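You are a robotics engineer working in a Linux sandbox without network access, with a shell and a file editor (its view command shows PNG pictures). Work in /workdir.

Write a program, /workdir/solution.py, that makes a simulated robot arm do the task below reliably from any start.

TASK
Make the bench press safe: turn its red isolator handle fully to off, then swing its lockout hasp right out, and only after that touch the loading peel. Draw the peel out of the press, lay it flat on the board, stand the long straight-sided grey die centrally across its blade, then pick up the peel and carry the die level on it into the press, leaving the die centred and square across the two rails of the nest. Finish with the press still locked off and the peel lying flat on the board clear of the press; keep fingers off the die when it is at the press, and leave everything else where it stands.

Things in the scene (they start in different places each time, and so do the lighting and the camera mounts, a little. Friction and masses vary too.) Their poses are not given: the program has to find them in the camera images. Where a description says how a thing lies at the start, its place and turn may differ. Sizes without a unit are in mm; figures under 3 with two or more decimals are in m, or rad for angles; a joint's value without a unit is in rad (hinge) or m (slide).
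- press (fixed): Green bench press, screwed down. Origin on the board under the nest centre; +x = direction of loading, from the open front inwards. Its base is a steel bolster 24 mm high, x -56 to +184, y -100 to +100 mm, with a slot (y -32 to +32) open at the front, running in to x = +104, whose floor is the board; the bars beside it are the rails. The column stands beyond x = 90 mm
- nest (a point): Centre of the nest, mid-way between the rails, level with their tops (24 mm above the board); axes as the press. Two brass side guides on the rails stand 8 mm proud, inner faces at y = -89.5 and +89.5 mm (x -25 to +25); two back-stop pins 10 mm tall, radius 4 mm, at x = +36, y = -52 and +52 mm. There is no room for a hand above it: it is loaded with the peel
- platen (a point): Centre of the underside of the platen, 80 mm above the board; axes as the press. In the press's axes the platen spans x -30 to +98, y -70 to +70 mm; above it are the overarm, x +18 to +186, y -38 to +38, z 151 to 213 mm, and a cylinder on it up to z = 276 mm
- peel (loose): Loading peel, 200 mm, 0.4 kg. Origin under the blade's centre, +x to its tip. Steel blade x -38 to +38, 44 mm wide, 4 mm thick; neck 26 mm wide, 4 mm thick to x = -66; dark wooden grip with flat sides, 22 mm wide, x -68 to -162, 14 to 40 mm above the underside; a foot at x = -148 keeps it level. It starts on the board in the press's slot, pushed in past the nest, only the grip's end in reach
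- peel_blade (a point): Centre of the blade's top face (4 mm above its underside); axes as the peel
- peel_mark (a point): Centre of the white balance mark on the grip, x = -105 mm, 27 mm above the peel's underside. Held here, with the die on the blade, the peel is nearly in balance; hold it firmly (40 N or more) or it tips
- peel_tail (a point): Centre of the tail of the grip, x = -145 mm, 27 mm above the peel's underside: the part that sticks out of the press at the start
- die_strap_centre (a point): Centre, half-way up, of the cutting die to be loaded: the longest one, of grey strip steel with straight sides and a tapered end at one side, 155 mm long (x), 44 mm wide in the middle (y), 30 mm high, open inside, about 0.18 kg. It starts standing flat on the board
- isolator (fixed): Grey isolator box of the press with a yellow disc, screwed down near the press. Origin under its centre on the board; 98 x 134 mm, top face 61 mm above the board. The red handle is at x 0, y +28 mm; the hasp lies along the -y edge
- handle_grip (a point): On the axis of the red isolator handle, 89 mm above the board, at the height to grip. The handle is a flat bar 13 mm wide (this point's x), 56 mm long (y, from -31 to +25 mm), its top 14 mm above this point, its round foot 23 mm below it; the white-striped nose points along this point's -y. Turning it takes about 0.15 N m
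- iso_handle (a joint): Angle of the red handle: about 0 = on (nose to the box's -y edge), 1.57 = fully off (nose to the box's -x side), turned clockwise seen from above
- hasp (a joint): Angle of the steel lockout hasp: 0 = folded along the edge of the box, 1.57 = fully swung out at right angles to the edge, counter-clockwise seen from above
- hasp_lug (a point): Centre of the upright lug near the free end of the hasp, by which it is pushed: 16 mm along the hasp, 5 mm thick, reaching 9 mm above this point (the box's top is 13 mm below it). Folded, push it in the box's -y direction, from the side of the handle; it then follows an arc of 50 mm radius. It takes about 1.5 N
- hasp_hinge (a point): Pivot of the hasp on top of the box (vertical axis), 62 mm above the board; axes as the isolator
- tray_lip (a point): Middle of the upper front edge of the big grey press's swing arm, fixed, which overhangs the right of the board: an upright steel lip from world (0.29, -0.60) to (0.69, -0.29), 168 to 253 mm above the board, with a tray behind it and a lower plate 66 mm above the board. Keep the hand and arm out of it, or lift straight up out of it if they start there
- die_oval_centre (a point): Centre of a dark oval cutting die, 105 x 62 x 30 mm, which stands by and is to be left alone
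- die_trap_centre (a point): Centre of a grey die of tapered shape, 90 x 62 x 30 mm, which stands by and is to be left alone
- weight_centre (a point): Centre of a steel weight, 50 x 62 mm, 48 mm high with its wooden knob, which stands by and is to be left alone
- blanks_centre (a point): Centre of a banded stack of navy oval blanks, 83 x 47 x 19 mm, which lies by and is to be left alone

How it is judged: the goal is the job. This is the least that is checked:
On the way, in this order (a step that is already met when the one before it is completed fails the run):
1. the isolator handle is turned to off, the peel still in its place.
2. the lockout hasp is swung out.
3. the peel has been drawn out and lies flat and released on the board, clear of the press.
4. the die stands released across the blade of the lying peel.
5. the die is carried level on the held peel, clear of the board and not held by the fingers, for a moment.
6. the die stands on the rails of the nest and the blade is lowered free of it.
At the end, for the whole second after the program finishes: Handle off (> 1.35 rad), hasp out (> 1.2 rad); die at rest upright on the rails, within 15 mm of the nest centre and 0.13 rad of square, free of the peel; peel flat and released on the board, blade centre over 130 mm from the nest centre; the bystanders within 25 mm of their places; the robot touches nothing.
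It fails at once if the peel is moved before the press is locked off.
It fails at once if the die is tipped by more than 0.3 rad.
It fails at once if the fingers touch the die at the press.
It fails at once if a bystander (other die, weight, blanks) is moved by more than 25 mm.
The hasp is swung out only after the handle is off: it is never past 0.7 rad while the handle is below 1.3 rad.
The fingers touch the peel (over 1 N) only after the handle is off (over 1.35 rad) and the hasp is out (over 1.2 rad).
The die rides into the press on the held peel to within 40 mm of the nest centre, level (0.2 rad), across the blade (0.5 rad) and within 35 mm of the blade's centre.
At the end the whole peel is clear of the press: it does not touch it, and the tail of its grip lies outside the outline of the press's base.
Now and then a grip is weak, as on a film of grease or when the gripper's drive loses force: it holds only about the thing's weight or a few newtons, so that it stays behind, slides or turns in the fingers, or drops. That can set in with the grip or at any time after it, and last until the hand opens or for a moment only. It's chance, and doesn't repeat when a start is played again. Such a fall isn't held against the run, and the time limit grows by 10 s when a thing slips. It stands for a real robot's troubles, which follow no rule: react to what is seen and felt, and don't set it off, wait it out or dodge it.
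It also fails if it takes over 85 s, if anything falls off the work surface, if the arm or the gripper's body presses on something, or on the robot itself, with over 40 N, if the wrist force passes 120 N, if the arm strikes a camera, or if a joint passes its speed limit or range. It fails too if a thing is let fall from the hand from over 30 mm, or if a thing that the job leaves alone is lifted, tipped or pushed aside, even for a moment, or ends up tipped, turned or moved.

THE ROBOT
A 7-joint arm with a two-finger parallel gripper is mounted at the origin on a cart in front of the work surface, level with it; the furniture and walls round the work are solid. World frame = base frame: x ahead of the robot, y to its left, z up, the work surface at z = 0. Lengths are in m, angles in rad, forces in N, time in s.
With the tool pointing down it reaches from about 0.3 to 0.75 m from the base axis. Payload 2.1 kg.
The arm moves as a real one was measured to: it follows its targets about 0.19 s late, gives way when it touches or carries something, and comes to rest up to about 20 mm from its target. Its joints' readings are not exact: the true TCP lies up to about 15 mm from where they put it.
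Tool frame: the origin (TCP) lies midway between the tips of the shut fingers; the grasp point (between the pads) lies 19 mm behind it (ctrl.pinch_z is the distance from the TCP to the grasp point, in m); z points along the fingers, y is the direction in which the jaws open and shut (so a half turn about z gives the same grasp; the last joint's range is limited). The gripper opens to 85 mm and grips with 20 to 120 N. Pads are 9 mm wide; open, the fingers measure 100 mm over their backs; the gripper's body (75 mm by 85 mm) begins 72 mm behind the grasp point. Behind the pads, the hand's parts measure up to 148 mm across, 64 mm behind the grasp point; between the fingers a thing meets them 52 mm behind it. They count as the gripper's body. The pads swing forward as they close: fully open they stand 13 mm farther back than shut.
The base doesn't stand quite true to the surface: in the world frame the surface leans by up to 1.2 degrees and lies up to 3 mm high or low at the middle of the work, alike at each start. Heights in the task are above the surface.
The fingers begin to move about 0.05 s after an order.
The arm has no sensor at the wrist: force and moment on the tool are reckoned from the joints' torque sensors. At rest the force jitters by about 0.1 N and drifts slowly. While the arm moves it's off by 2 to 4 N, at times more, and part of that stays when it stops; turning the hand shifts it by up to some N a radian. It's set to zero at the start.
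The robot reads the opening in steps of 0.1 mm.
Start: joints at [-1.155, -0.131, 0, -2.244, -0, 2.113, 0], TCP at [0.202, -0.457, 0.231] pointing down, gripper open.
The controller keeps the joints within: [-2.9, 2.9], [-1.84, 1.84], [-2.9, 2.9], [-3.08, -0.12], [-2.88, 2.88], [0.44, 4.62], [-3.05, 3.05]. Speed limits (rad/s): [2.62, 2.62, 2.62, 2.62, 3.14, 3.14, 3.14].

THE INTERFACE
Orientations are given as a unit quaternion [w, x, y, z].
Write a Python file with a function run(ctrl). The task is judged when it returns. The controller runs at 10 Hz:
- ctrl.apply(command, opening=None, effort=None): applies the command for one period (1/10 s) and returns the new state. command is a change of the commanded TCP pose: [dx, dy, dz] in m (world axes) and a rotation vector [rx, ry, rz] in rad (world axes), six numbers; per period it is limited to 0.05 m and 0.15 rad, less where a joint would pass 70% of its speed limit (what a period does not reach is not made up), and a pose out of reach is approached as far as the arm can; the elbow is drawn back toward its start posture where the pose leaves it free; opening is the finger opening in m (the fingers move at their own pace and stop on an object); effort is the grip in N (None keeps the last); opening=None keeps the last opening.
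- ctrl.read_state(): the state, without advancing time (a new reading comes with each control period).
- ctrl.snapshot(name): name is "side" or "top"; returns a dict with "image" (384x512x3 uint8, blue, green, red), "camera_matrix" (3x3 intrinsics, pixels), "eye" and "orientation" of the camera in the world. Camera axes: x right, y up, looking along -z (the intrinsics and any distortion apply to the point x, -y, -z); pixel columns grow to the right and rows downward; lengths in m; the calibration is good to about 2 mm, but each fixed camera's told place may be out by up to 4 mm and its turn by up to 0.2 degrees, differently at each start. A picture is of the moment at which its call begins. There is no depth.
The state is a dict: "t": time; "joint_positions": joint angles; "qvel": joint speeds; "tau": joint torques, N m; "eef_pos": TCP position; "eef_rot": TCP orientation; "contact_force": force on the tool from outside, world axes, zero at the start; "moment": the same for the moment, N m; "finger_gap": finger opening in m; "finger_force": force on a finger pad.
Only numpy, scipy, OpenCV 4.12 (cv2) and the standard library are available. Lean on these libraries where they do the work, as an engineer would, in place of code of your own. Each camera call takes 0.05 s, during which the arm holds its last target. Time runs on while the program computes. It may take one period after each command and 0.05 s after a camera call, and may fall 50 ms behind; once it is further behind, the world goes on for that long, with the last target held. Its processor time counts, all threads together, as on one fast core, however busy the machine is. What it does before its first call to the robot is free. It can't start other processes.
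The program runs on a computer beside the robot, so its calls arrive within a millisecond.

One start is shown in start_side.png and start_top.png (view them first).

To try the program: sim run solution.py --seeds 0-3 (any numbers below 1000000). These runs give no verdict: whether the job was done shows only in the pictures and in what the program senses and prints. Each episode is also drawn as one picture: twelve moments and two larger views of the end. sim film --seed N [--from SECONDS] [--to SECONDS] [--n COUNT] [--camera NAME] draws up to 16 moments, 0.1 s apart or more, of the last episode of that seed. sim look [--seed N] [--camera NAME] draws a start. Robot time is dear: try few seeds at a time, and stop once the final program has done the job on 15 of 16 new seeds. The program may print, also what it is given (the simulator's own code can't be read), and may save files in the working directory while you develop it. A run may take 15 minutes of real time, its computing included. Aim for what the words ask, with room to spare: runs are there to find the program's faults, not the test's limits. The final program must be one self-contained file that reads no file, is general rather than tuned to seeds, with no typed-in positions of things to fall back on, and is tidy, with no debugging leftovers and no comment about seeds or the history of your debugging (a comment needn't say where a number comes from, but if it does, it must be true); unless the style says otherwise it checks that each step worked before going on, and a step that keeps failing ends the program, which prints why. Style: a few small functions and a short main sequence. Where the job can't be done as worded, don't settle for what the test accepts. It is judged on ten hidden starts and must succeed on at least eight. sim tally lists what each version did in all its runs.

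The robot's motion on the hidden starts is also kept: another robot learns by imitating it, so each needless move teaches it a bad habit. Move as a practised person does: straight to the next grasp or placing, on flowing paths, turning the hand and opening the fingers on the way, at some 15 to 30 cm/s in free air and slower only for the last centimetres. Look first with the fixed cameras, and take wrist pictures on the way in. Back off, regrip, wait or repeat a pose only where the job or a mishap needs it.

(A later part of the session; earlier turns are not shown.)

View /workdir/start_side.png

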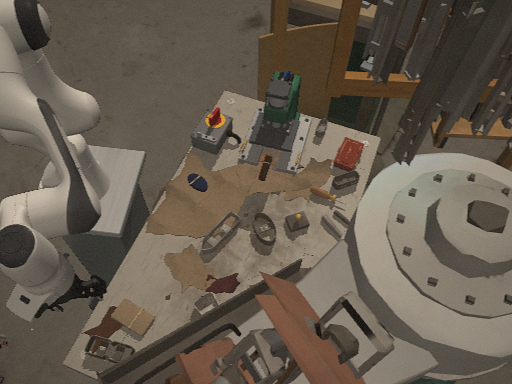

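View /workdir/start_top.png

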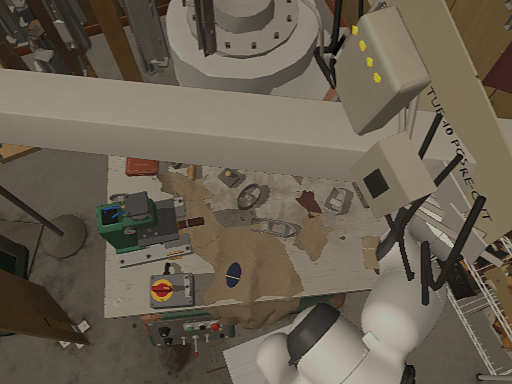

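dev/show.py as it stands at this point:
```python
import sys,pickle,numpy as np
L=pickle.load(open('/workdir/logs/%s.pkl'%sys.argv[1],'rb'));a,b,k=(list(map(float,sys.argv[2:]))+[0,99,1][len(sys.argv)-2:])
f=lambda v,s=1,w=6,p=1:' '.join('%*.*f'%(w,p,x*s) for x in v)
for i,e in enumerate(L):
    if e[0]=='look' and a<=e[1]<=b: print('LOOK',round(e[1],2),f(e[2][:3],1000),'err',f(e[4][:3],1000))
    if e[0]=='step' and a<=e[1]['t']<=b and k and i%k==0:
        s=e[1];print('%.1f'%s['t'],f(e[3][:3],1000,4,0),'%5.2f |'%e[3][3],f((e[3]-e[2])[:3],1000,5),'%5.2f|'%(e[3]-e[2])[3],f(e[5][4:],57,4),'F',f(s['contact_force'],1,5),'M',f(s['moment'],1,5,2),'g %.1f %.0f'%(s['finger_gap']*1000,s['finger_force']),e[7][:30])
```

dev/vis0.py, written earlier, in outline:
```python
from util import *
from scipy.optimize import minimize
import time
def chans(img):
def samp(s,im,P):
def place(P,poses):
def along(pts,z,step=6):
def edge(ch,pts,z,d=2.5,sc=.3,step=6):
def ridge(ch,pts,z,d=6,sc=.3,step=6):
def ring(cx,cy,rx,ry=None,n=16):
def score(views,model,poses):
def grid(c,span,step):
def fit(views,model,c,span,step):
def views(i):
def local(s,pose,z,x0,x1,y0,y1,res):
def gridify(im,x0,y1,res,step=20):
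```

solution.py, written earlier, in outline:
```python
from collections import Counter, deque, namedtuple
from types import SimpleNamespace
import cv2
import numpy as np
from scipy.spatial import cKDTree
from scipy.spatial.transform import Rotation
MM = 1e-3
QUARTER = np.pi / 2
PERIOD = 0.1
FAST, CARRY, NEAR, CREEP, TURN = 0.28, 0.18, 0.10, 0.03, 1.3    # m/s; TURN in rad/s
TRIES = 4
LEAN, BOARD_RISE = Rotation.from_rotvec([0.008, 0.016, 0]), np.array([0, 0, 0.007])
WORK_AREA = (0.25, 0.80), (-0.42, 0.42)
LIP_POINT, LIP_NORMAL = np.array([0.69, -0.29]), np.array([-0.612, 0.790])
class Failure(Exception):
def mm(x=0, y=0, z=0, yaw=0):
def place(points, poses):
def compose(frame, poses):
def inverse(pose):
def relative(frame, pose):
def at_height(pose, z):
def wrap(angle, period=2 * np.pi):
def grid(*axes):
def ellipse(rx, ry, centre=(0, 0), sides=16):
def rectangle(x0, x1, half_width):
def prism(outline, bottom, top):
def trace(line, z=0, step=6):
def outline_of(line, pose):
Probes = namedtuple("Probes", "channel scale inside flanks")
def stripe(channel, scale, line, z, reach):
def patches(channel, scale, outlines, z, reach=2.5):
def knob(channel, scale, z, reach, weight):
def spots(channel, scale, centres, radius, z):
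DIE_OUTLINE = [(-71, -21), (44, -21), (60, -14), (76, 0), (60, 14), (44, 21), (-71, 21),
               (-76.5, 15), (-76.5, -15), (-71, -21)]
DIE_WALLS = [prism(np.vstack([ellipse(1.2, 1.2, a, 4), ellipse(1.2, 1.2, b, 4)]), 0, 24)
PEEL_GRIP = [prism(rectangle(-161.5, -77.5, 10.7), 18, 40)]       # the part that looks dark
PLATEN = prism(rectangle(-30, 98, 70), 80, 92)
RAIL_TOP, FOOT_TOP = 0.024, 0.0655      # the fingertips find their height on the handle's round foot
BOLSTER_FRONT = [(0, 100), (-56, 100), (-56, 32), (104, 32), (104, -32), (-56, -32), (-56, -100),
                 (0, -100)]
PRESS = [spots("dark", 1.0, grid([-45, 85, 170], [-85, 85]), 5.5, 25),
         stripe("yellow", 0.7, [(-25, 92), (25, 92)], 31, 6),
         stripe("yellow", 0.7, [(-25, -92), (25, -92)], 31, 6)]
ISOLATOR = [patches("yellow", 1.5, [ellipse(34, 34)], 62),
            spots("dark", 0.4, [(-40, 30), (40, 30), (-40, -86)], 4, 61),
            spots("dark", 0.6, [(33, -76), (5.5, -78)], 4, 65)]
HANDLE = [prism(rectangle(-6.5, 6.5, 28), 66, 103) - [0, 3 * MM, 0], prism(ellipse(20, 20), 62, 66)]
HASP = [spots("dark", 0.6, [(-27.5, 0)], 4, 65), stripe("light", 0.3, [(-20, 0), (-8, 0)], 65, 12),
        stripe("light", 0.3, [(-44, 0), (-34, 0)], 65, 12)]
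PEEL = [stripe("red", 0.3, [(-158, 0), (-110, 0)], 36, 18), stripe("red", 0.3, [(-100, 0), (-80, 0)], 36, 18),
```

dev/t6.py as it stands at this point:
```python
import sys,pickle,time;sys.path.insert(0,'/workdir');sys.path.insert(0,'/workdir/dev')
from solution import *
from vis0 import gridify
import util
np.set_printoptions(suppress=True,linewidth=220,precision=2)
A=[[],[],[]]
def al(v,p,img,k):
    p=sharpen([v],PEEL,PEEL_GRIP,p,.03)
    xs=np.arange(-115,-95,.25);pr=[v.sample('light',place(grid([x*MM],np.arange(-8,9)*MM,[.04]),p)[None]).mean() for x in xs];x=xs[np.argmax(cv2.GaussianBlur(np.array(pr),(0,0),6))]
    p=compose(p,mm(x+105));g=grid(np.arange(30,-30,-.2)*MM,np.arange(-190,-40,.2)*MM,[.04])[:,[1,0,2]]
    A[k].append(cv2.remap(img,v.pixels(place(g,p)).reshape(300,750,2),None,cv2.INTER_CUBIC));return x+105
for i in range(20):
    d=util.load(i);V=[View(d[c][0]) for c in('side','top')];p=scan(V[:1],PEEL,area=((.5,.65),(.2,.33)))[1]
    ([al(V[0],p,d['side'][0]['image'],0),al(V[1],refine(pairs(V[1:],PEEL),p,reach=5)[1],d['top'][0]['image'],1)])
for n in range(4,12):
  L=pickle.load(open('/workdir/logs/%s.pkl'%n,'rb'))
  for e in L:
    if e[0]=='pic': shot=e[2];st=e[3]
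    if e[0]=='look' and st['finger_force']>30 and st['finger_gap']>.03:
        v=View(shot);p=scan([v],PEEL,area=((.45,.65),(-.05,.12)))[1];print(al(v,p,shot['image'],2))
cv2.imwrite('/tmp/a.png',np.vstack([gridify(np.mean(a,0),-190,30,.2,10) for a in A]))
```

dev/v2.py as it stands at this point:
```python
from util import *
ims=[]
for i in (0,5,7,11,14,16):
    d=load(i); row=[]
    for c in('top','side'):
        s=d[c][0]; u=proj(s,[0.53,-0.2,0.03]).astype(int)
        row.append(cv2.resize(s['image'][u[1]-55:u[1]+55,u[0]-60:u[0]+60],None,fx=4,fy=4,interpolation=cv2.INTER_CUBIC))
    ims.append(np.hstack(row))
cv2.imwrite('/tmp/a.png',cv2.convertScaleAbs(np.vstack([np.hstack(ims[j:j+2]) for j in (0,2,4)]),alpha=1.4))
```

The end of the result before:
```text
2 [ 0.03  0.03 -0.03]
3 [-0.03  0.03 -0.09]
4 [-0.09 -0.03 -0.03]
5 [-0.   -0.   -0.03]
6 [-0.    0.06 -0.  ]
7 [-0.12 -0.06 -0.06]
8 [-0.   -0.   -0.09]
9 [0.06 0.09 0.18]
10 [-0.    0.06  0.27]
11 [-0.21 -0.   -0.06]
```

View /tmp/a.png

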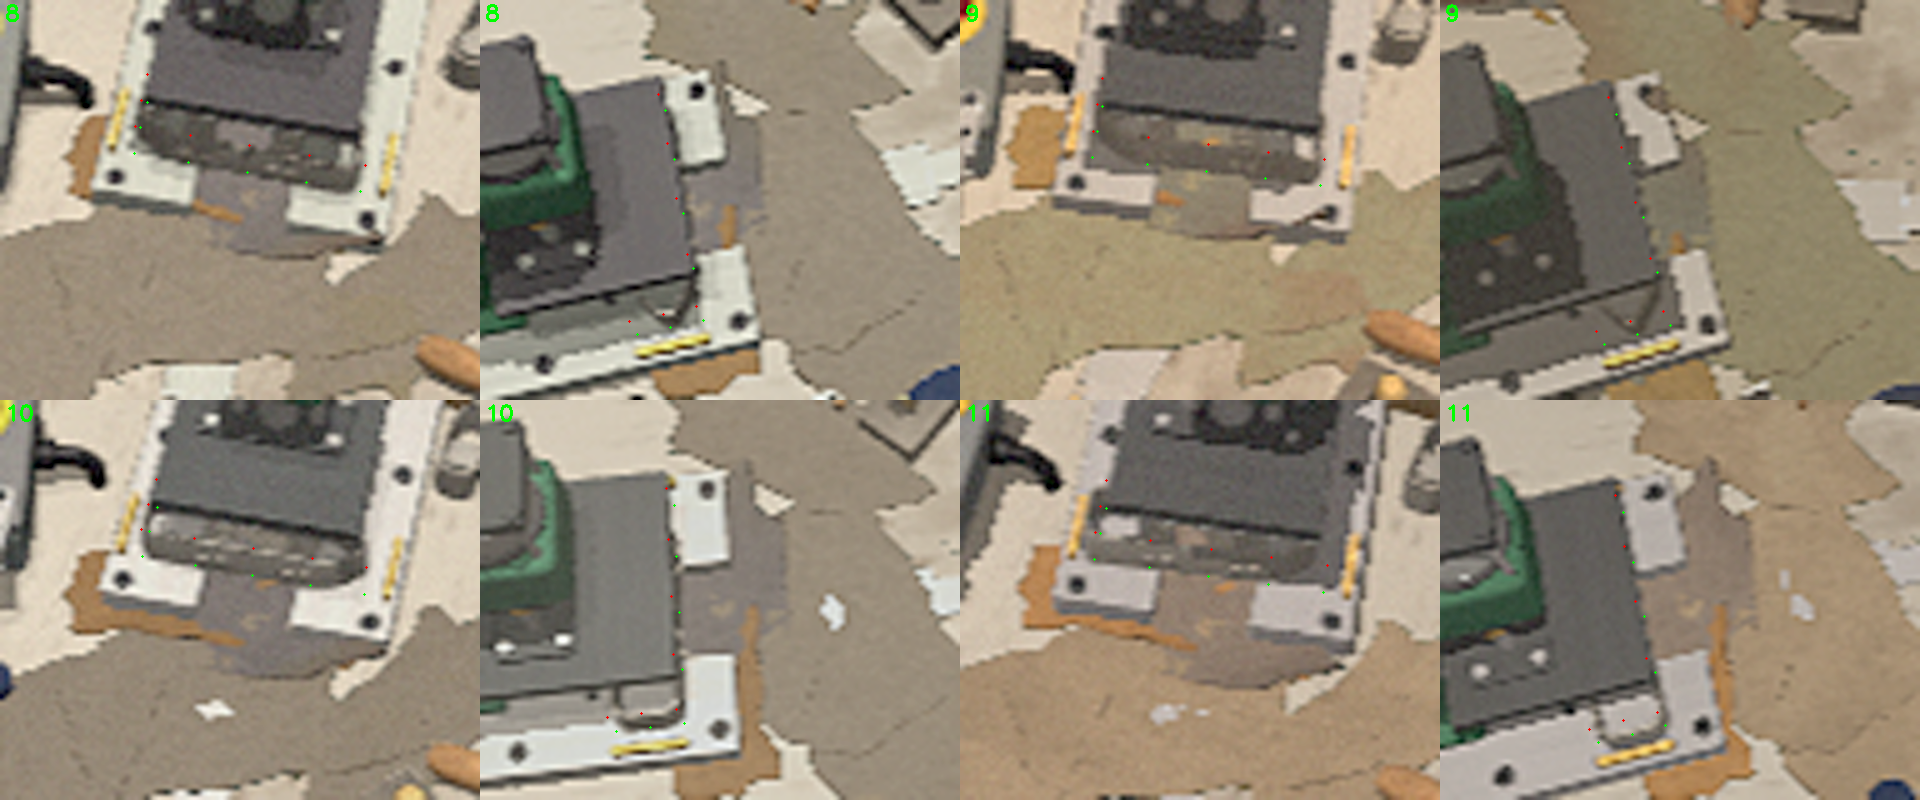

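```bash
cd /workdir; python3 dev/show.py 11 21 47 2 | cut -c1-170; python3 - <<'E'
import sys,pickle;sys.path[:0]=['/workdir','/workdir/dev']
from solution import *
L=pickle.load(open('/workdir/logs/11.pkl','rb'));sc=[e for e in L if e[0]=='scene'][0][1];ims=[]
def crop(shot,p,txt,die=None):
    v=View(shot);c=v.pixels(p).round().astype(int);im=cv2.resize(shot['image'][c[1]-40:c[1]+40,c[0]-48:c[0]+48],None,fx=5,fy=5,interpolation=cv2.INTER_CUBIC)
    im=np.uint8(255*np.clip(im/200.,0,1)**.8);cv2.putText(im,txt,(5,20),0,.6,(0,255,0),2)
    if die is not None:
        for u in (v.pixels(outline_of(DIE_OUTLINE,die))-c+[48,40])*5+2: cv2.circle(im,tuple(u.round().astype(int)),1,(0,255,0),-1)
    return im
P=[e for e in L if e[0]=='pic'];ims=[crop(P[k][2],sc['die'][:3],'0',sc['die']) for k in(0,1)]
for e in L:
    if e[0]=='pic': shot=e[2]
    if e[0]=='look' and 24<e[1]<28.5: ims.append(crop(shot,e[2][:3]-[0,0,.03],'%.1f'%e[1]))
    if e[0]=='look' and 38.5<e[1]<50 and e[2][2]>.1: ims.append(crop(shot,sc['press'][:3]+[0,-.03,.03],'%.1f'%e[1],compose(sc['press'],mm(0,0,24,-QUARTER))))
ims=ims[:6];cv2.imwrite('/tmp/a.png',np.vstack([np.hstack(ims[:3]),np.hstack(ims[3:6])]))
E
```

View /tmp/a.png

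```text
Traceback (most recent call last):
  File "/workdir/dev/show.py", line 2, in <module>
    L=pickle.load(open('/workdir/logs/%s.pkl'%sys.argv[1],'rb'));a,b,k=(list(map(float,sys.argv[2:]))+[0,99,1][len(sys.argv)-2:])
  File "/workdir/dev/program.py", line 1, in <module>
    from solution import *
ModuleNotFoundError: No module named 'solution'
Traceback (most recent call last):
  File "<stdin>", line 15, in <module>
ValueError: all the input array dimensions except for the concatenation axis must match exactly, but along dimension 1, the array at index 0 has size 1440 and the array at index 1 has size 960
```

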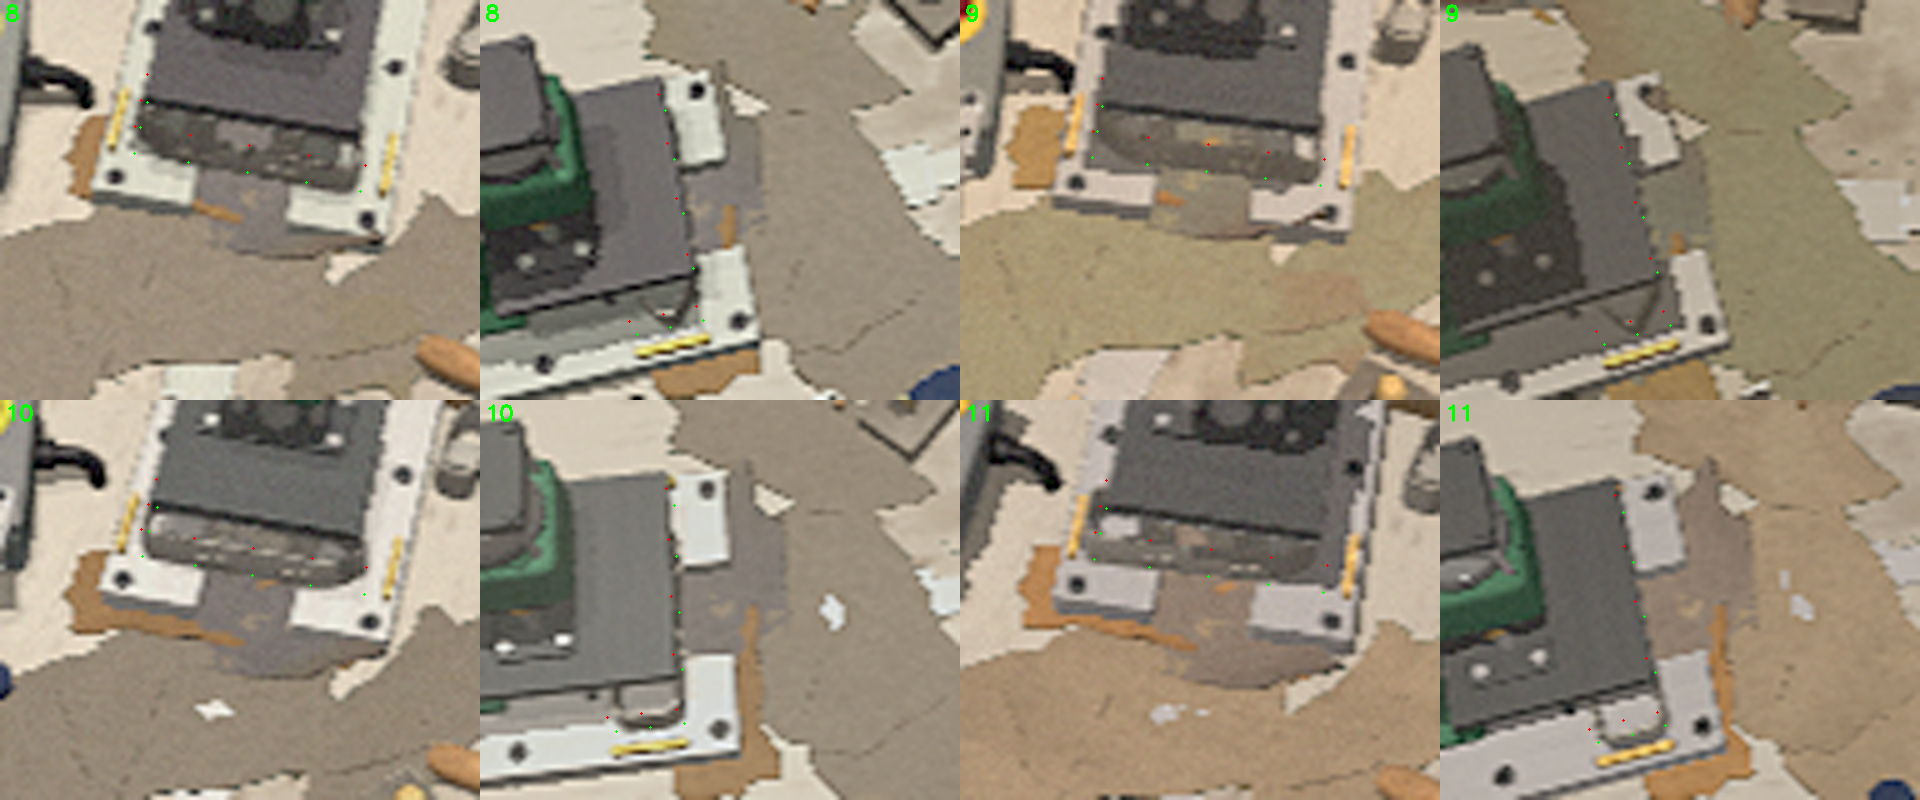

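```bash
cd /workdir; echo "import sys;sys.path.insert(0,'/workdir')
from solution import *" > dev/program.py; python3 dev/show.py 11 21.5 28 2 | cut -c1-170;  python3 dev/show.py 11 31 36 2 | cut -c1-170; python3 dev/show.py 11 42 47 2 | cut -c1-170; python3 - <<'E'
import sys,pickle;sys.path[:0]=['/workdir','/workdir/dev']
from solution import *
L=pickle.load(open('/workdir/logs/11.pkl','rb'));sc=[e for e in L if e[0]=='scene'][0][1];ims=[]
def crop(shot,p,txt,die=None):
    v=View(shot);c=v.pixels(p).round().astype(int);im=cv2.resize(shot['image'][c[1]-40:c[1]+40,c[0]-48:c[0]+48],None,fx=5,fy=5,interpolation=cv2.INTER_CUBIC)
    im=np.uint8(255*np.clip(im/200.,0,1)**.8);cv2.putText(im,txt,(5,20),0,.6,(0,255,0),2)
    if die is not None:
        for u in (v.pixels(outline_of(DIE_OUTLINE,die))-c+[48,40])*5+2: cv2.circle(im,tuple(u.round().astype(int)),1,(0,255,0),-1)
    return im
P=[e for e in L if e[0]=='pic'];ims=[crop(P[k][2],sc['die'][:3],'0',sc['die']) for k in(0,1)]
for e in L:
    if e[0]=='pic': shot=e[2]
    if e[0]=='look' and 24<e[1]<28.5: ims.append(crop(shot,e[2][:3]-[0,0,.03],'%.1f'%e[1]))
    if e[0]=='look' and 38.5<e[1]<51 and e[2][2]>.09: ims.append(crop(shot,sc['press'][:3]+[0,-.03,.03],'%.1f'%e[1],compose(sc['press'],mm(0,0,24,-QUARTER))))
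ims=(ims+[ims[0]*0]*6)[:6];cv2.imwrite('/tmp/a.png',np.vstack([np.hstack(ims[:3]),np.hstack(ims[3:6])]))
E
```

View /tmp/a.png

```text
21.5  403 -279   63  2.16 |   3.7   7.3  27.2  0.00|  0.0 -0.3 F   0.7   0.7   0.7 M -0.12  0.07 -0.01 g 68.0 0 move<descend<pick_up<stand_die
21.7  403 -280   52  2.17 |   4.2   5.8  36.1  0.01| -0.3 -0.4 F   1.5   0.7   1.8 M -0.20  0.16  0.07 g 68.0 0 move<descend<pick_up<stand_die
21.9  399 -283   29  2.17 |   0.6   2.6  22.9  0.01| -0.4 -0.0 F   0.2   2.1  -0.3 M -0.15  0.01 -0.14 g 68.0 0 move<descend<pick_up<stand_die
22.1  396 -285   10  2.17 |  -2.8   1.3   3.5  0.01| -0.4  0.4 F   0.8   1.0  -0.5 M -0.15  0.08 -0.00 g 68.0 0 move<descend<pick_up<stand_die
22.3  396 -285    5  2.16 |  -3.3   1.3  -1.2  0.01| -0.3  0.5 F   1.3   0.9   0.8 M -0.20  0.15  0.03 g 62.1 0 grip<pick_up<stand_die
22.5  399 -287    8  2.16 |   0.1  -0.7   1.6  0.00| -0.4  0.0 F  -0.2   1.6  -2.1 M -0.16 -0.10 -0.17 g 41.6 63 grip<pick_up<stand_die
22.7  399 -287    7  2.16 |   0.0  -0.3 -27.3  0.00| -0.3 -0.0 F   0.1   2.0  -2.4 M -0.10  0.00 -0.10 g 41.6 63 move<<genexpr><carry<stand_die
22.9  400 -287   13  2.16 |   0.7  -0.2 -50.4  0.00| -0.3 -0.2 F  -0.1   0.7  -4.9 M  0.03 -0.10 -0.05 g 41.6 63 move<<genexpr><carry<stand_die
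23.1  400 -286   41  2.16 |   1.2   0.9 -22.4  0.00|  0.0 -0.4 F   0.3   1.2  -3.3 M  0.01 -0.05 -0.04 g 41.6 63 move<<genexpr><carry<stand_die
23.3  401 -285   67  2.16 |  -8.8 -19.7   3.5  0.13|  0.0 -1.1 F  -0.2   0.4  -2.2 M  0.02 -0.05 -0.07 g 41.6 63 move<<genexpr><carry<stand_die
23.5  403 -279   68  2.12 | -28.8 -55.2   4.1  0.34|  0.3 -0.9 F   0.5  -0.6  -2.1 M -0.13  0.13  0.07 g 41.6 63 move<<genexpr><carry<stand_die
23.7  416 -253   64  1.95 | -37.8 -71.1   0.7  0.43|  0.5 -0.5 F  -1.3  -2.4  -2.8 M -0.08  0.01  0.07 g 41.6 63 move<<genexpr><carry<stand_die
23.9  439 -207   62  1.71 | -36.3 -66.5  -1.6  0.45|  0.5 -0.2 F   0.0  -0.8  -2.6 M  0.02 -0.09  0.08 g 41.6 63 move<<genexpr><carry<stand_die
24.1  460 -160   61  1.45 | -37.7 -62.1  -2.3  0.45|  0.3 -0.0 F   0.5   1.1  -2.9 M -0.01 -0.00 -0.02 g 41.6 63 move<<genexpr><carry<stand_die
24.3  481 -123   62  1.18 | -38.3 -66.9  -1.4  0.44| -0.0 -0.4 F  -2.5  -0.6  -1.4 M  0.02 -0.03  0.09 g 41.6 63 move<<genexpr><carry<stand_die
24.5  505  -86   62  0.92 | -36.8 -71.9  -1.3  0.44| -0.2 -0.8 F   1.1  -1.6  -2.3 M  0.03  0.04  0.11 g 41.6 63 move<<genexpr><carry<stand_die
24.7  527  -45   62  0.66 | -36.2 -72.1  -1.9  0.44| -0.2 -0.7 F  -0.6  -1.3  -3.0 M -0.05 -0.07  0.14 g 41.6 63 move<<genexpr><carry<stand_die
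24.9  549   -0   62  0.41 | -36.3 -69.7  -1.9  0.44| -0.2 -0.4 F   0.7  -0.2  -1.9 M  0.04  0.02 -0.01 g 41.6 63 move<<genexpr><carry<stand_die
25.1  569   41   62  0.17 | -16.0 -28.4  -1.7  0.20| -0.3 -0.2 F   0.3   0.3  -1.9 M  0.13 -0.06  0.03 g 41.6 63 move<<genexpr><carry<stand_die
25.3  581   65   62  0.02 |  -4.1  -4.2  -1.1  0.05| -0.5 -0.0 F  -0.6   1.0  -3.1 M  0.05 -0.14  0.11 g 41.6 63 move<<genexpr><carry<stand_die
LOOK 25.32  581.2   65.0   62.4 err   -7.8   -3.6   -6.3
25.6  582   60   64 -0.03 |  -3.2 -10.2  17.9  0.01| -0.7  0.1 F  -0.9   1.3  -2.8 M -0.16 -0.08  0.07 g 41.6 63 move<descend<touch_down<put_do
25.8  582   59   57 -0.04 |  -4.0 -13.3  28.7  0.01| -0.8  0.6 F  -1.4   1.4  -1.0 M  0.01 -0.10  0.12 g 41.6 63 move<descend<touch_down<put_do
26.0  581   61   40 -0.05 |  -4.9 -11.6  20.1  0.01| -0.9  1.1 F   0.4   0.5  -1.5 M  0.09 -0.01 -0.05 g 41.6 63 move<descend<touch_down<put_do
26.2  582   65   23 -0.05 |  -3.7  -7.2   3.2  0.01| -0.8  0.9 F   0.1   0.0  -1.0 M  0.20  0.01 -0.04 g 41.6 63 move<descend<touch_down<put_do
26.4  585   69   19 -0.05 |  -1.3  -3.7   4.5  0.00| -0.6  0.6 F   0.4  -1.1  -1.7 M  0.14 -0.01 -0.02 g 41.6 63 move<touch_down<put_down<stand
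26.6  587   70   20 -0.06 |   1.2  -2.1  11.0  0.00| -0.4  0.2 F   0.2  -1.1  -1.9 M  0.08 -0.02  0.02 g 41.6 63 move<touch_down<put_down<stand
26.8  588   72   17 -0.06 |   2.0  -1.0  13.4 -0.00| -0.2  0.0 F  -0.1  -0.1  -1.2 M  0.06 -0.00  0.01 g 41.6 63 move<touch_down<put_down<stand
27.0  589   72   13 -0.06 |   3.2  -0.3   9.3 -0.00| -0.1 -0.2 F  -2.8  -0.5   2.4 M  0.06  0.08  0.18 g 41.6 63 move<touch_down<put_down<stand
27.2  590   72   13 -0.06 |   3.6  -0.1   9.1 -0.00| -0.1 -0.3 F  -2.2  -0.9   3.5 M  0.03  0.14  0.15 g 41.6 63 move<touch_down<put_down<stand
27.4  589   73   12 -0.06 |  -0.2   0.1  -0.6 -0.00| -0.1 -0.2 F   0.1   0.3   0.0 M  0.03 -0.01  0.02 g 47.6 0 release<let_go<put_down<stand_
27.6  591   73   12 -0.06 |   1.2   0.6 -17.6 -0.00| -0.0 -0.4 F   0.1   0.1  -1.1 M -0.05 -0.02  0.02 g 66.0 0 move<rise<let_go<put_down<stan
27.8  593   73   19 -0.06 |   3.7   1.0 -45.6 -0.00|  0.0 -0.8 F  -1.1   0.9  -2.0 M -0.13 -0.05  0.09 g 66.0 0 move<rise<let_go<put_down<stan
28.0  592   74   43 -0.06 |   2.7   1.2 -21.7 -0.00|  0.0 -0.7 F   0.4   0.7  -2.2 M -0.19  0.01 -0.04 g 66.0 0 move<rise<let_go<put_down<stan
31.1  582  -32    7  1.52 |   0.7   0.1 -17.6  0.01| -0.1  0.0 F   0.5   1.6   1.4 M  0.04  0.09 -0.16 g 19.6 84 move<<genexpr><carry<load_die
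31.3  582  -32    9  1.52 |   0.9  -0.1 -32.9  0.01| -0.2 -0.1 F   1.1   1.5  -6.3 M -0.17 -0.08 -0.10 g 19.6 83 move<<genexpr><carry<load_die
31.5  581  -34   20  1.52 |  -0.3  -2.0 -21.4  0.01| -0.5 -0.3 F   0.2   1.4  -8.2 M -0.25 -0.16 -0.12 g 19.6 83 move<<genexpr><carry<load_die
31.7  581  -35   36  1.52 |  -0.4 -20.5  -5.5 -0.00| -0.8 -0.4 F   0.9   1.5  -7.2 M -0.28 -0.19 -0.14 g 19.6 83 move<<genexpr><carry<load_die
31.9  580  -29   40  1.53 |  -1.3 -31.0  -2.4 -0.00| -0.6 -0.3 F  -0.0  -1.1  -6.0 M -0.31  0.02  0.07 g 19.6 83 move<<genexpr><carry<load_die
32.1  580  -11   39  1.54 |  -1.8 -13.1  -2.8  0.01| -0.4 -0.1 F   0.3  -0.5  -6.4 M -0.17 -0.06  0.06 g 19.6 83 move<<genexpr><carry<load_die
LOOK 32.08  579.9  -10.9   39.1 err   -8.2   -3.8   -6.3
32.3  578    5   39  1.54 |  -4.0 -16.6  -3.1  0.01| -0.2 -0.0 F   0.6   0.3  -6.5 M -0.15 -0.05  0.05 g 19.6 83 move<<genexpr><carry<load_die
32.5  579   10   39  1.54 |  -4.6 -31.9  -2.6  0.01| -0.1 -0.0 F  -1.0   0.0  -7.7 M -0.31 -0.24 -0.06 g 19.6 83 move<<genexpr><carry<load_die
32.7  580   25   42  1.53 |  -3.7 -37.5  -0.3  0.00| -0.2 -0.1 F   0.9  -0.6  -6.9 M -0.27 -0.10  0.07 g 19.6 83 move<<genexpr><carry<load_die
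32.9  581   48   44  1.53 |  -3.5 -34.3   2.4  0.00| -0.2 -0.2 F   0.5  -0.6  -6.4 M -0.16 -0.08  0.09 g 19.6 83 move<<genexpr><carry<load_die
33.1  582   69   46  1.53 |  -3.7 -32.7   3.6  0.00| -0.2 -0.2 F   0.1  -0.8  -6.7 M -0.13 -0.11  0.08 g 19.6 83 move<<genexpr><carry<load_die
33.3  584   88   44  1.53 |  -3.1 -34.4   2.2  0.00| -0.2 -0.1 F  -0.1  -0.2  -7.6 M -0.17 -0.19  0.01 g 19.6 83 move<<genexpr><carry<load_die
33.5  585  106   42  1.53 |  -1.2 -16.4   0.2 -0.00| -0.2 -0.1 F  -0.4  -0.5  -5.9 M -0.15 -0.09  0.08 g 19.6 83 move<<genexpr><carry<load_die
33.7  586  119   41  1.53 |  -0.2  -3.1  -0.5  0.00| -0.1 -0.0 F  -0.2   1.0  -5.4 M -0.18  0.02 -0.01 g 19.6 83 move<<genexpr><carry<load_die
LOOK 33.83  586.5  121.7   41.7 err   -8.2   -5.7   -6.3
34.0  587  120   42  1.53 |   0.1  -1.7   5.2 -0.00|  0.1  0.0 F  -1.5  -0.8  -5.8 M -0.20 -0.13  0.03 g 19.6 83 move<<genexpr><carry<load_die
34.2  587  120   41  1.53 |   0.4  -1.5  13.7 -0.00|  0.1  0.1 F  -1.1   0.1  -5.1 M -0.23 -0.06 -0.03 g 19.6 83 move<<genexpr><carry<load_die
34.4  586  120   33  1.53 |  -0.5  -2.0  16.5 -0.00|  0.0  0.6 F   2.5   0.6  -4.0 M -0.31  0.16 -0.02 g 19.6 83 move<<genexpr><carry<load_die
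34.6  585  120   24  1.53 |  -1.6  -1.6   7.1 -0.00| -0.0  1.0 F   0.8   0.3  -4.0 M -0.10  0.02 -0.02 g 19.6 83 move<<genexpr><carry<load_die
34.8  587  122   20  1.53 |   0.1  -0.1   3.6 -0.00|  0.1  0.7 F   1.9  -0.3  -3.9 M -0.06  0.04  0.06 g 19.6 84 move<<genexpr><carry<lay_peel_
35.0  588  121   21  1.53 |   2.0  33.4   3.7 -0.00|  0.0  0.3 F   0.3   1.7  -3.7 M -0.05  0.03 -0.09 g 19.6 84 move<<genexpr><carry<lay_peel_
35.2  590  109   19  1.52 |   3.8  55.3   1.9 -0.01| -0.3  0.1 F  -0.0   3.6  -3.2 M -0.07  0.03 -0.27 g 19.6 83 move<<genexpr><carry<lay_peel_
35.4  590   79   14  1.51 |   4.4  60.0  -3.0 -0.02| -0.3  0.2 F   1.1   3.6  -3.7 M -0.13  0.08 -0.26 g 19.6 83 move<<genexpr><carry<lay_peel_
35.6  590   39   13  1.52 |   5.2  50.3  -4.2 -0.01| -0.1  0.3 F   1.2   2.8  -4.7 M -0.24 -0.07 -0.26 g 19.6 84 move<<genexpr><carry<lay_peel_
35.8  588    4   15  1.52 |   4.3  42.3  -1.9 -0.01|  0.0  0.2 F   0.1   2.5  -5.0 M -0.23 -0.13 -0.28 g 19.6 84 move<<genexpr><carry<lay_peel_
36.0  585  -20   17  1.53 |   1.7  17.7   0.0 -0.00|  0.1  0.1 F   1.4   2.4  -4.5 M -0.27  0.02 -0.24 g 19.6 84 move<<genexpr><carry<lay_peel_
42.0  581  -35   10  1.53 |  -2.0   0.2  -8.6 -0.00|  0.1  0.1 F   1.0   1.3  -4.7 M -0.08 -0.08 -0.10 g 20.4 48 move<<genexpr><carry<load_die
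42.2  581  -35   14  1.53 |  -1.8   0.3  -5.0 -0.00|  0.1 -0.2 F   0.4   0.5  -3.5 M -0.07  0.01 -0.01 g 20.4 43 move<<genexpr><carry<load_die
42.4  582  -34   16  1.53 |  -1.7 -17.6  -2.7 -0.00|  0.0 -0.4 F   1.0   1.2  -4.5 M -0.16 -0.08 -0.13 g 20.4 41 move<<genexpr><carry<load_die
42.6  583  -27   16  1.53 |  -2.2 -29.0  -2.4 -0.00|  0.1 -0.4 F  -0.0  -1.1  -4.4 M -0.10 -0.11  0.03 g 20.1 48 move<<genexpr><carry<load_die
42.8  584   -9   17  1.53 |  -1.2 -11.4  -2.1 -0.00|  0.2 -0.4 F   0.4  -0.6  -4.3 M -0.00 -0.07  0.06 g 20.1 48 move<<genexpr><carry<load_die
43.0  584    5   18  1.53 |  -0.0  -7.1  -1.0  0.01|  0.2 -0.3 F  -0.1  -0.8  -4.5 M  0.09 -0.10  0.13 g 20.0 48 move<<genexpr><carry<load_die
43.2  584    8   19  1.53 |   1.0 -23.9  -0.2  0.01|  0.1 -0.2 F   0.9  -1.8  -3.5 M -0.02  0.01  0.15 g 20.0 48 move<<genexpr><carry<load_die
43.4  584   15   19  1.52 |   1.6 -36.0   0.1  0.01|  0.0 -0.1 F  -0.4  -1.9  -3.7 M -0.11 -0.07  0.11 g 20.0 48 move<<genexpr><carry<load_die
43.6  584   37   20  1.51 |   2.2 -34.4   0.8  0.02|  0.0 -0.1 F   1.2  -0.6  -4.8 M -0.03 -0.12  0.07 g 18.3 87 move<<genexpr><carry<load_die
43.8  581   61   20  1.50 |   0.7 -30.0   0.7  0.02|  0.0  0.0 F   1.0  -0.7  -4.5 M  0.03 -0.07  0.10 g 18.3 87 move<<genexpr><carry<load_die
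44.0  580   80   20  1.49 |  -0.2 -30.9   1.2  0.02|  0.0  0.0 F  -0.5  -0.3  -4.4 M -0.03 -0.06  0.04 g 18.3 87 move<<genexpr><carry<load_die
44.2  579   96   21  1.48 |  -0.8 -24.0   2.4  0.01| -0.0 -0.0 F   1.3   0.3  -4.5 M -0.10 -0.18 -0.05 g 18.3 87 move<<genexpr><carry<load_die
44.4  579  112   23  1.47 |  -0.6  -8.5   4.0  0.00| -0.0 -0.2 F   3.1  -0.0  -4.4 M -0.04 -0.14  0.04 g 18.3 87 move<<genexpr><carry<load_die
44.6  579  119   22  1.47 |  -0.5  -1.2  -9.3 -0.00| -0.0 -0.2 F   1.0   0.1  -4.4 M -0.01 -0.25 -0.02 g 18.3 87 move<<genexpr><carry<load_die
44.8  579  119   23  1.47 |  -0.5  -1.1 -21.1 -0.00| -0.1 -0.0 F   1.0   0.6  -4.9 M -0.09 -0.26 -0.08 g 18.3 87 move<<genexpr><carry<load_die
45.0  579  119   31  1.47 |  -0.3  -1.0 -13.3 -0.00| -0.1  0.3 F   0.8   2.5  -6.2 M -0.12 -0.21 -0.22 g 18.3 87 move<<genexpr><carry<load_die
LOOK 45.04  579.1  119.4   30.6 err   -7.8   -5.7   -6.3
45.3  579  117   42  1.47 |  -0.4  -2.2   6.8 -0.00| -0.2  0.2 F  -0.7   2.5  -5.6 M -0.28 -0.18 -0.21 g 18.3 87 move<descend<touch_down<put_do
45.5  578  117   40  1.47 |  -0.6  -0.2  23.2  0.00| -0.2  0.3 F   1.2   1.1  -4.3 M -0.25 -0.25 -0.19 g 18.3 87 move<descend<touch_down<put_do
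45.7  578  117   32  1.47 |  -0.4  -0.1  15.2 -0.00| -0.2  0.7 F   1.5   0.5  -2.6 M -0.10 -0.16 -0.11 g 18.3 87 move<descend<touch_down<put_do
45.9  578  117   21  1.47 |  -0.2  -0.0   6.7 -0.00| -0.2  0.7 F   0.6  -0.2  -2.2 M -0.05 -0.08 -0.01 g 18.3 87 move<touch_down<put_down<load_
46.1  580  117   20  1.47 |   1.1   0.2  10.9 -0.00| -0.2  0.5 F   0.6   1.5  -2.0 M  0.01  0.10 -0.10 g 18.3 87 move<touch_down<put_down<load_
46.3  582  118   19  1.47 |   2.8   0.5  15.7 -0.00| -0.1  0.2 F  -1.0   1.1   2.7 M  0.01  0.34 -0.09 g 18.3 87 move<touch_down<put_down<load_
46.5  583  118   18  1.47 |   1.2   0.3  -0.8  0.00| -0.0 -0.0 F  -0.8   1.5  -0.3 M -0.09  0.02 -0.13 g 39.2 0 release<let_go<put_down<load_d
46.7  586  119   22  1.47 |   4.6   0.9 -27.6  0.00|  0.0 -0.4 F  -0.2  -0.5  -3.1 M  0.04 -0.15  0.03 g 44.0 0 move<rise<let_go<put_down<load
46.9  588  119   36  1.47 |   6.5   1.3 -29.2  0.00|  0.1 -0.9 F   0.7   1.4  -3.1 M -0.05 -0.15 -0.10 g 44.0 0 move<rise<let_go<put_down<load
```

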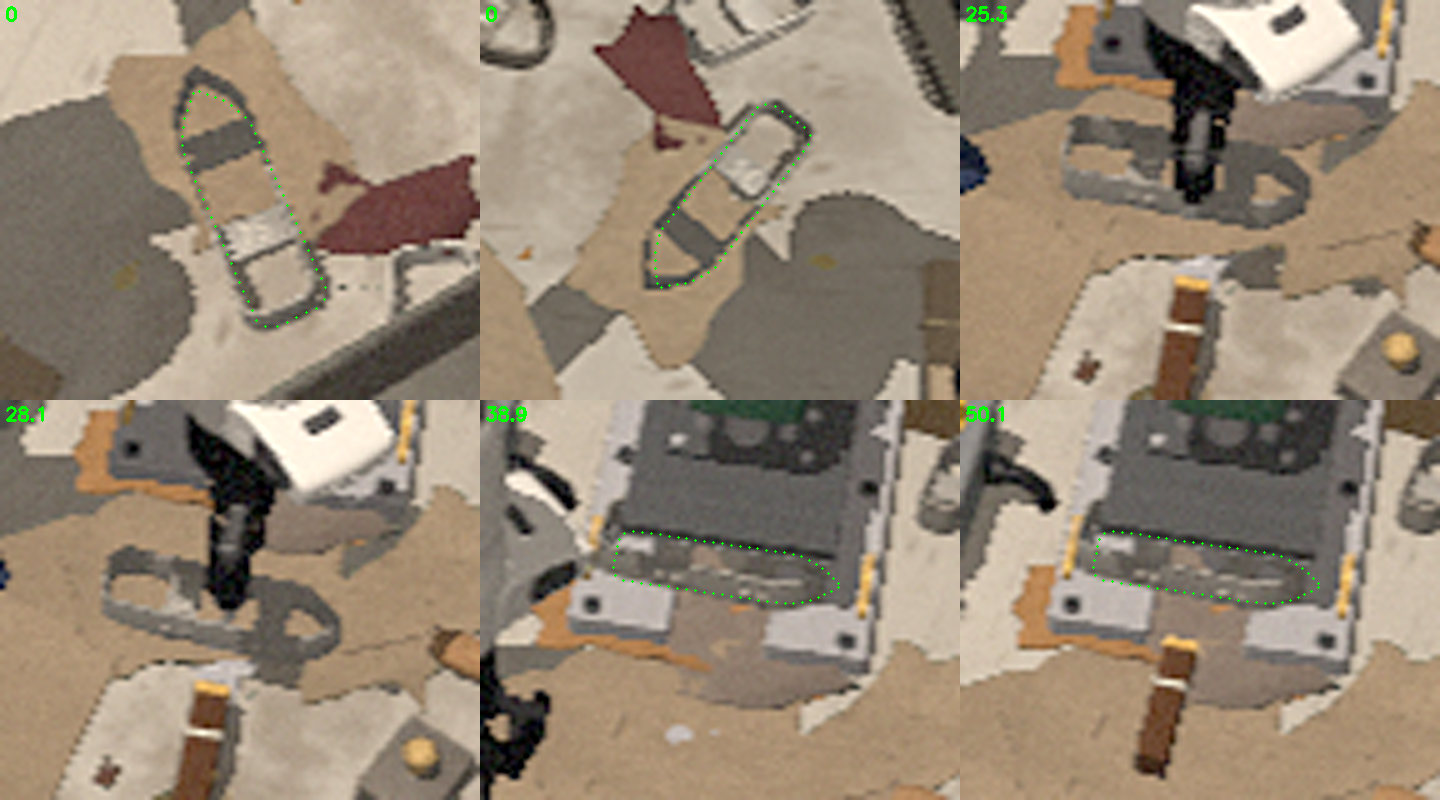

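```bash
cd /workdir; cat > dev/rect.py <<'E'
import sys,pickle;sys.path[:0]=['/workdir','/workdir/dev']
from solution import *
from vis0 import gridify
def rect(shot,frame,z,shift=0):
    v=View(shot);v.eye+=shift;g=grid(np.arange(50,-70,-.33)*MM,np.arange(110,-110,-.33)*MM,[z]);im=cv2.remap(shot['image'],v.pixels(place(g,frame)).reshape(364,667,2),None,cv2.INTER_CUBIC)
    im=np.uint8(255*np.clip(im/np.percentile(im,97),0,1)**.8)
    for x in(-22,22):
        for y in range(-77,78,7): cv2.circle(im,(int((110-y)/.33),int((50-x)/.33)),1,(0,255,0),-1)
    return im
if __name__=='__main__':
  ims=[]
  L=pickle.load(open('/workdir/logs/11.pkl','rb'));sc=[e for e in L if e[0]=='scene'][0][1]
  for e in L:
    if e[0]=='pic' and e[1]=='side': shot=e[2]
    if e[0]=='pic' and e[1]=='top' and e[3]['t']>1: ims.append(rect(e[2],sc['press'],.039,sc['top_shift']))
    if e[0]=='look' and 49<e[1]<51: ims.append(rect(shot,sc['press'],.024))
    if e[0]=='truth': ims+=[rect(e[1],sc['press'],.024),rect(e[2],sc['press'],.039,sc['top_shift'])]
  cv2.imwrite('/tmp/a.png',np.vstack([np.hstack(ims[:2]),np.hstack(ims[2:4])]))
E
python3 dev/rect.py
```

View /tmp/a.png

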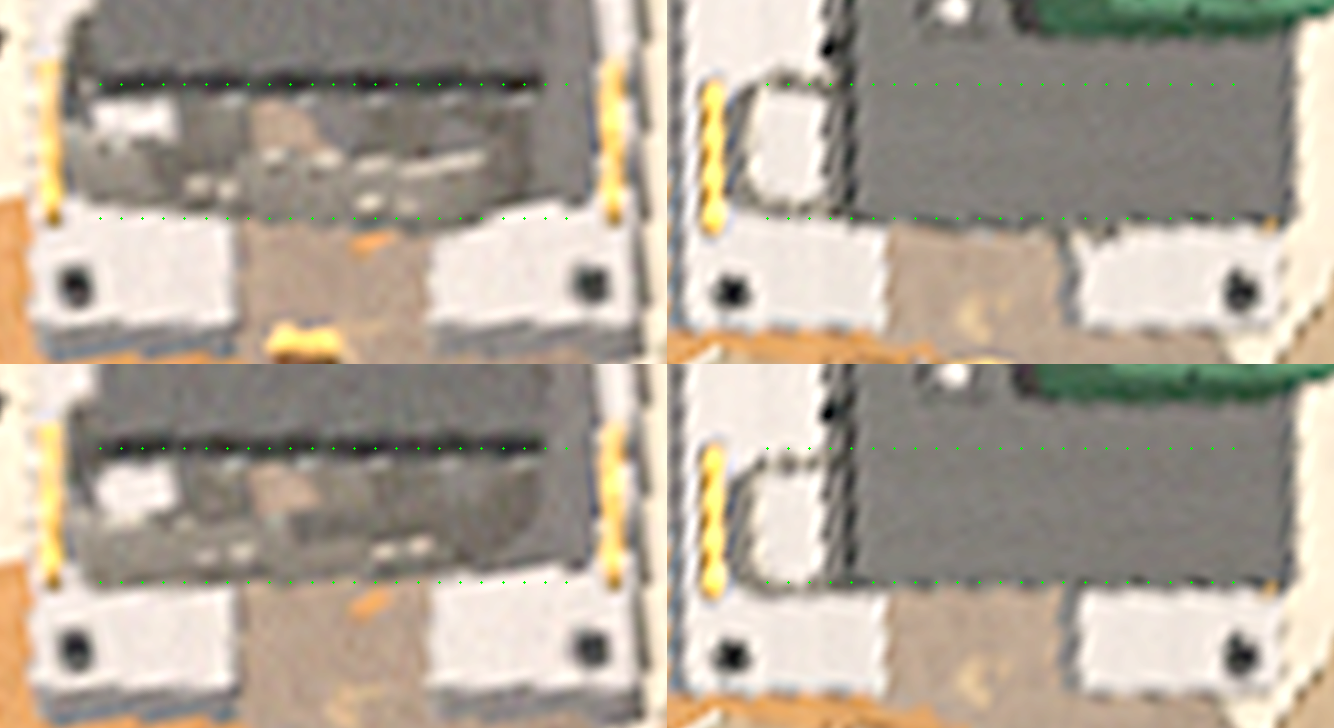

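```bash
cd /workdir; cat > dev/t8.py <<'E'
import sys,pickle,time;sys.path.insert(0,'/workdir')
from solution import *
np.set_printoptions(suppress=True,linewidth=200,precision=3)
def sp(view,exp):
    s,p=refine(pairs([view], DIE), exp, mm(3, 3, 0, 0.05), reach=4, levels=2)
    p=sharpen([view], DIE, DIE_WALLS, p, 0.012)
    o=view.silhouette('dark',.4,[place(w,exp) for w in DIE_WALLS],exp,.012)
    s2,p2=refine([(view,o)]+pairs([view],DIE[1:]),exp,mm(2,2,0,.03),reach=5)
    return '%.2f %s | %.2f %s'%(s,(relative(exp,p)*[1000,1000,0,100])[[0,1,3]].round(),s2,(relative(exp,p2)*[1000,1000,0,100])[[0,1,3]].round())
for n in [0,1]+list(range(2,12)):
  L=pickle.load(open('/workdir/logs/%s.pkl'%n,'rb'));sc=[e for e in L if e[0]=='scene'][0][1];E=[];done=0
  for e in L:
    if e[0]=='pic': shot=e[2];st=e[3]
    if e[0]=='step':
        last=e
        if 'grip<pick_up<stand_die' in e[7]: held=relative(sc['die'],e[3]);held[1]=0;held[3]=np.round(held[3]/np.pi)*np.pi
        if 'touch_down<put_down<stand' in e[7]: land=compose(e[3],inverse(held))
    if e[0]=='look':
        E.append(e[4][:2]*1000)
        if st['finger_force']>30 and st['finger_gap']>.03: a=sp(View(shot),compose(e[2]+e[4]-e[3],inverse(held)));hov=View(shot)
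        if 'put_down<stand_die' in last[7] and not done: done=1;print(n,'hand',a,'  blade',sp(View(shot),at_height(land,.004)),'  gone',sp(hov,sc['die']))
  print('     ',' '.join('%.1f,%.1f'%tuple(x) for x in E[2:12]))
E
python3 dev/t8.py
```

```text
0 hand 0.33 [ 2. -3. -3.] | 0.65 [ 2. -3. -2.]   blade 0.45 [ 3. -4. -2.] | 0.64 [ 3. -4. -3.]   gone 0.11 [ 16. -14.  10.] | 0.15 [ 12. -11.  -1.]
      -9.0,5.3 -7.5,5.1 -9.6,7.3 -8.8,7.0 -9.9,6.6 -9.6,5.1 -8.8,7.3
1 hand 0.24 [-2.  9. 10.] | 0.53 [-3.  4. -1.]   blade 0.26 [-2.  4.  1.] | 0.54 [-3.  4.  2.]   gone 0.08 [ -7. -12.  -6.] | 0.11 [ 10. -10.  -2.]
      -2.8,-8.0 -3.2,-5.5 -4.5,-3.7 -4.3,-0.9 -3.8,-4.4 -4.2,-5.0 -3.8,-3.3 -4.5,-3.7 -4.3,-3.3
2 hand 0.22 [-3.  1. -3.] | 0.58 [-4.  1. -2.]   blade 0.28 [-4.  0. -1.] | 0.58 [-4.  0. -1.]   gone 0.07 [ 11. -10.  -2.] | 0.11 [ 10. -10.  -4.]
      -3.6,-4.9 -3.7,-6.2 -4.2,-2.3 -4.2,-0.6 -5.2,-2.5 -4.2,-4.4 -3.9,-2.7 -4.5,-3.4 -4.5,-6.2 -4.1,-2.3
3 hand 0.41 [1. 2. 1.] | 0.71 [2. 2. 1.]   blade 0.50 [-0.  1.  0.] | 0.76 [0. 1. 0.]   gone 0.07 [ 2.  5. -3.] | 0.12 [0. 7. 1.]
      -3.5,0.4 -3.9,2.2 -3.7,3.9 -5.6,5.4 -4.4,4.3 -3.7,2.2 -3.1,3.8 -3.8,3.3 -4.3,2.6 -3.3,4.0
4 hand 0.28 [-3. -1.  2.] | 0.69 [-3. -1.  2.]   blade 0.35 [-3. -2.  2.] | 0.73 [-4. -2.  3.]   gone 0.09 [4. 9. 3.] | 0.11 [ 3.  9. -0.]
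      -8.4,-0.3 -7.7,-1.5 -8.3,0.7 -9.2,1.4 -8.5,0.7 -7.7,-0.6 -8.1,0.4 -9.0,-0.1 -8.1,-1.3 -8.1,0.6
5 hand 0.29 [-0. -0.  3.] | 0.62 [-2. -0. -1.]   blade 0.37 [-1. -0. -1.] | 0.66 [-1. -0. -0.]   gone 0.11 [-13. -15.  15.] | 0.12 [ 6. -9. -6.]
      -2.3,2.0 -1.2,0.4 -2.0,3.1 -2.1,7.2 -2.7,2.8 -2.7,3.0 -2.3,3.3 -2.5,2.9 -2.6,1.0 -1.9,3.1
6 hand 0.25 [ 3.  1. -1.] | 0.58 [3. 1. 1.]   blade 0.32 [ 3. -0.  2.] | 0.60 [ 3. -0.  2.]   gone 0.09 [ -6. -10.   9.] | 0.11 [-6. -9.  4.]
      -8.5,-3.9 -7.9,-4.6 -8.3,-2.0 -8.1,-0.9 -9.0,-1.5 -8.7,-2.2 -8.3,-2.1 -8.9,-2.4 -8.7,-3.5 -8.3,-2.3
7 hand 0.16 [ -3. -11. -19.] | 0.61 [-2. -0.  2.]   blade 0.25 [-2.  0.  2.] | 0.63 [-2.  0.  1.]   gone 0.09 [  1.  14. -16.] | 0.13 [ -3. -11.   2.]
      -8.4,-2.2 -7.7,-1.7 -8.4,1.1 -8.3,2.9 -9.1,2.3 -9.2,0.6 -8.1,1.1 -9.1,0.4 -8.8,-1.3 -8.6,0.8
8 hand 0.20 [1. 2. 4.] | 0.57 [ 3. -3. -3.]   blade 0.27 [ 3. -1. -2.] | 0.63 [ 3. -1. -1.]   gone 0.10 [-4. -6. 21.] | 0.18 [  7.  11. -18.]
      -4.2,-7.4 -4.4,-6.6 -4.8,-3.6 -4.1,-2.7 -5.6,-4.0 -5.7,-2.9 -4.5,-4.2 -4.9,-4.2 -5.0,-6.1 -5.2,-3.4
9 hand 0.28 [-2.  0. -2.] | 0.57 [-2.  0. -2.]   blade 0.40 [-1.  2. -3.] | 0.62 [-1.  2. -3.]   gone 0.04 [ -7. -13.  -0.] | 0.05 [  6.  -8. -17.]
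      -8.9,-7.9 -8.7,-7.7 -9.0,-4.4 -8.9,-2.6 -9.9,-5.1 -9.9,-6.3 -8.6,-4.4 -9.3,-5.5 -4.4,0.9 -8.1,-5.5
10 hand 0.28 [ 3.  1. -0.] | 0.62 [2. 0. 0.]   blade 0.32 [ 3.  1. -1.] | 0.66 [ 3.  1. -1.]   gone 0.07 [-1. -8. 16.] | 0.12 [-1. -8. 16.]
      -7.1,-0.7 -8.8,-2.2 -7.8,-0.3 -7.4,4.9 -9.6,-0.3 -8.6,-0.7 -8.3,1.0 -8.8,-0.8 -2.6,7.2 -8.2,1.1
11 hand 0.24 [-10.  -2. -13.] | 0.54 [-8.  1. -9.]   blade 0.34 [-8.  1. -6.] | 0.60 [-8.  1. -6.]   gone 0.06 [ -9. -13.  -8.] | 0.08 [11. 13. 18.]
      -6.6,-7.3 -7.3,-6.0 -7.0,-3.2 -5.6,0.6 -7.8,-3.6 -7.6,-3.4 -7.2,-3.3 -8.2,-3.8 -8.2,-5.7 -7.0,-2.9
```

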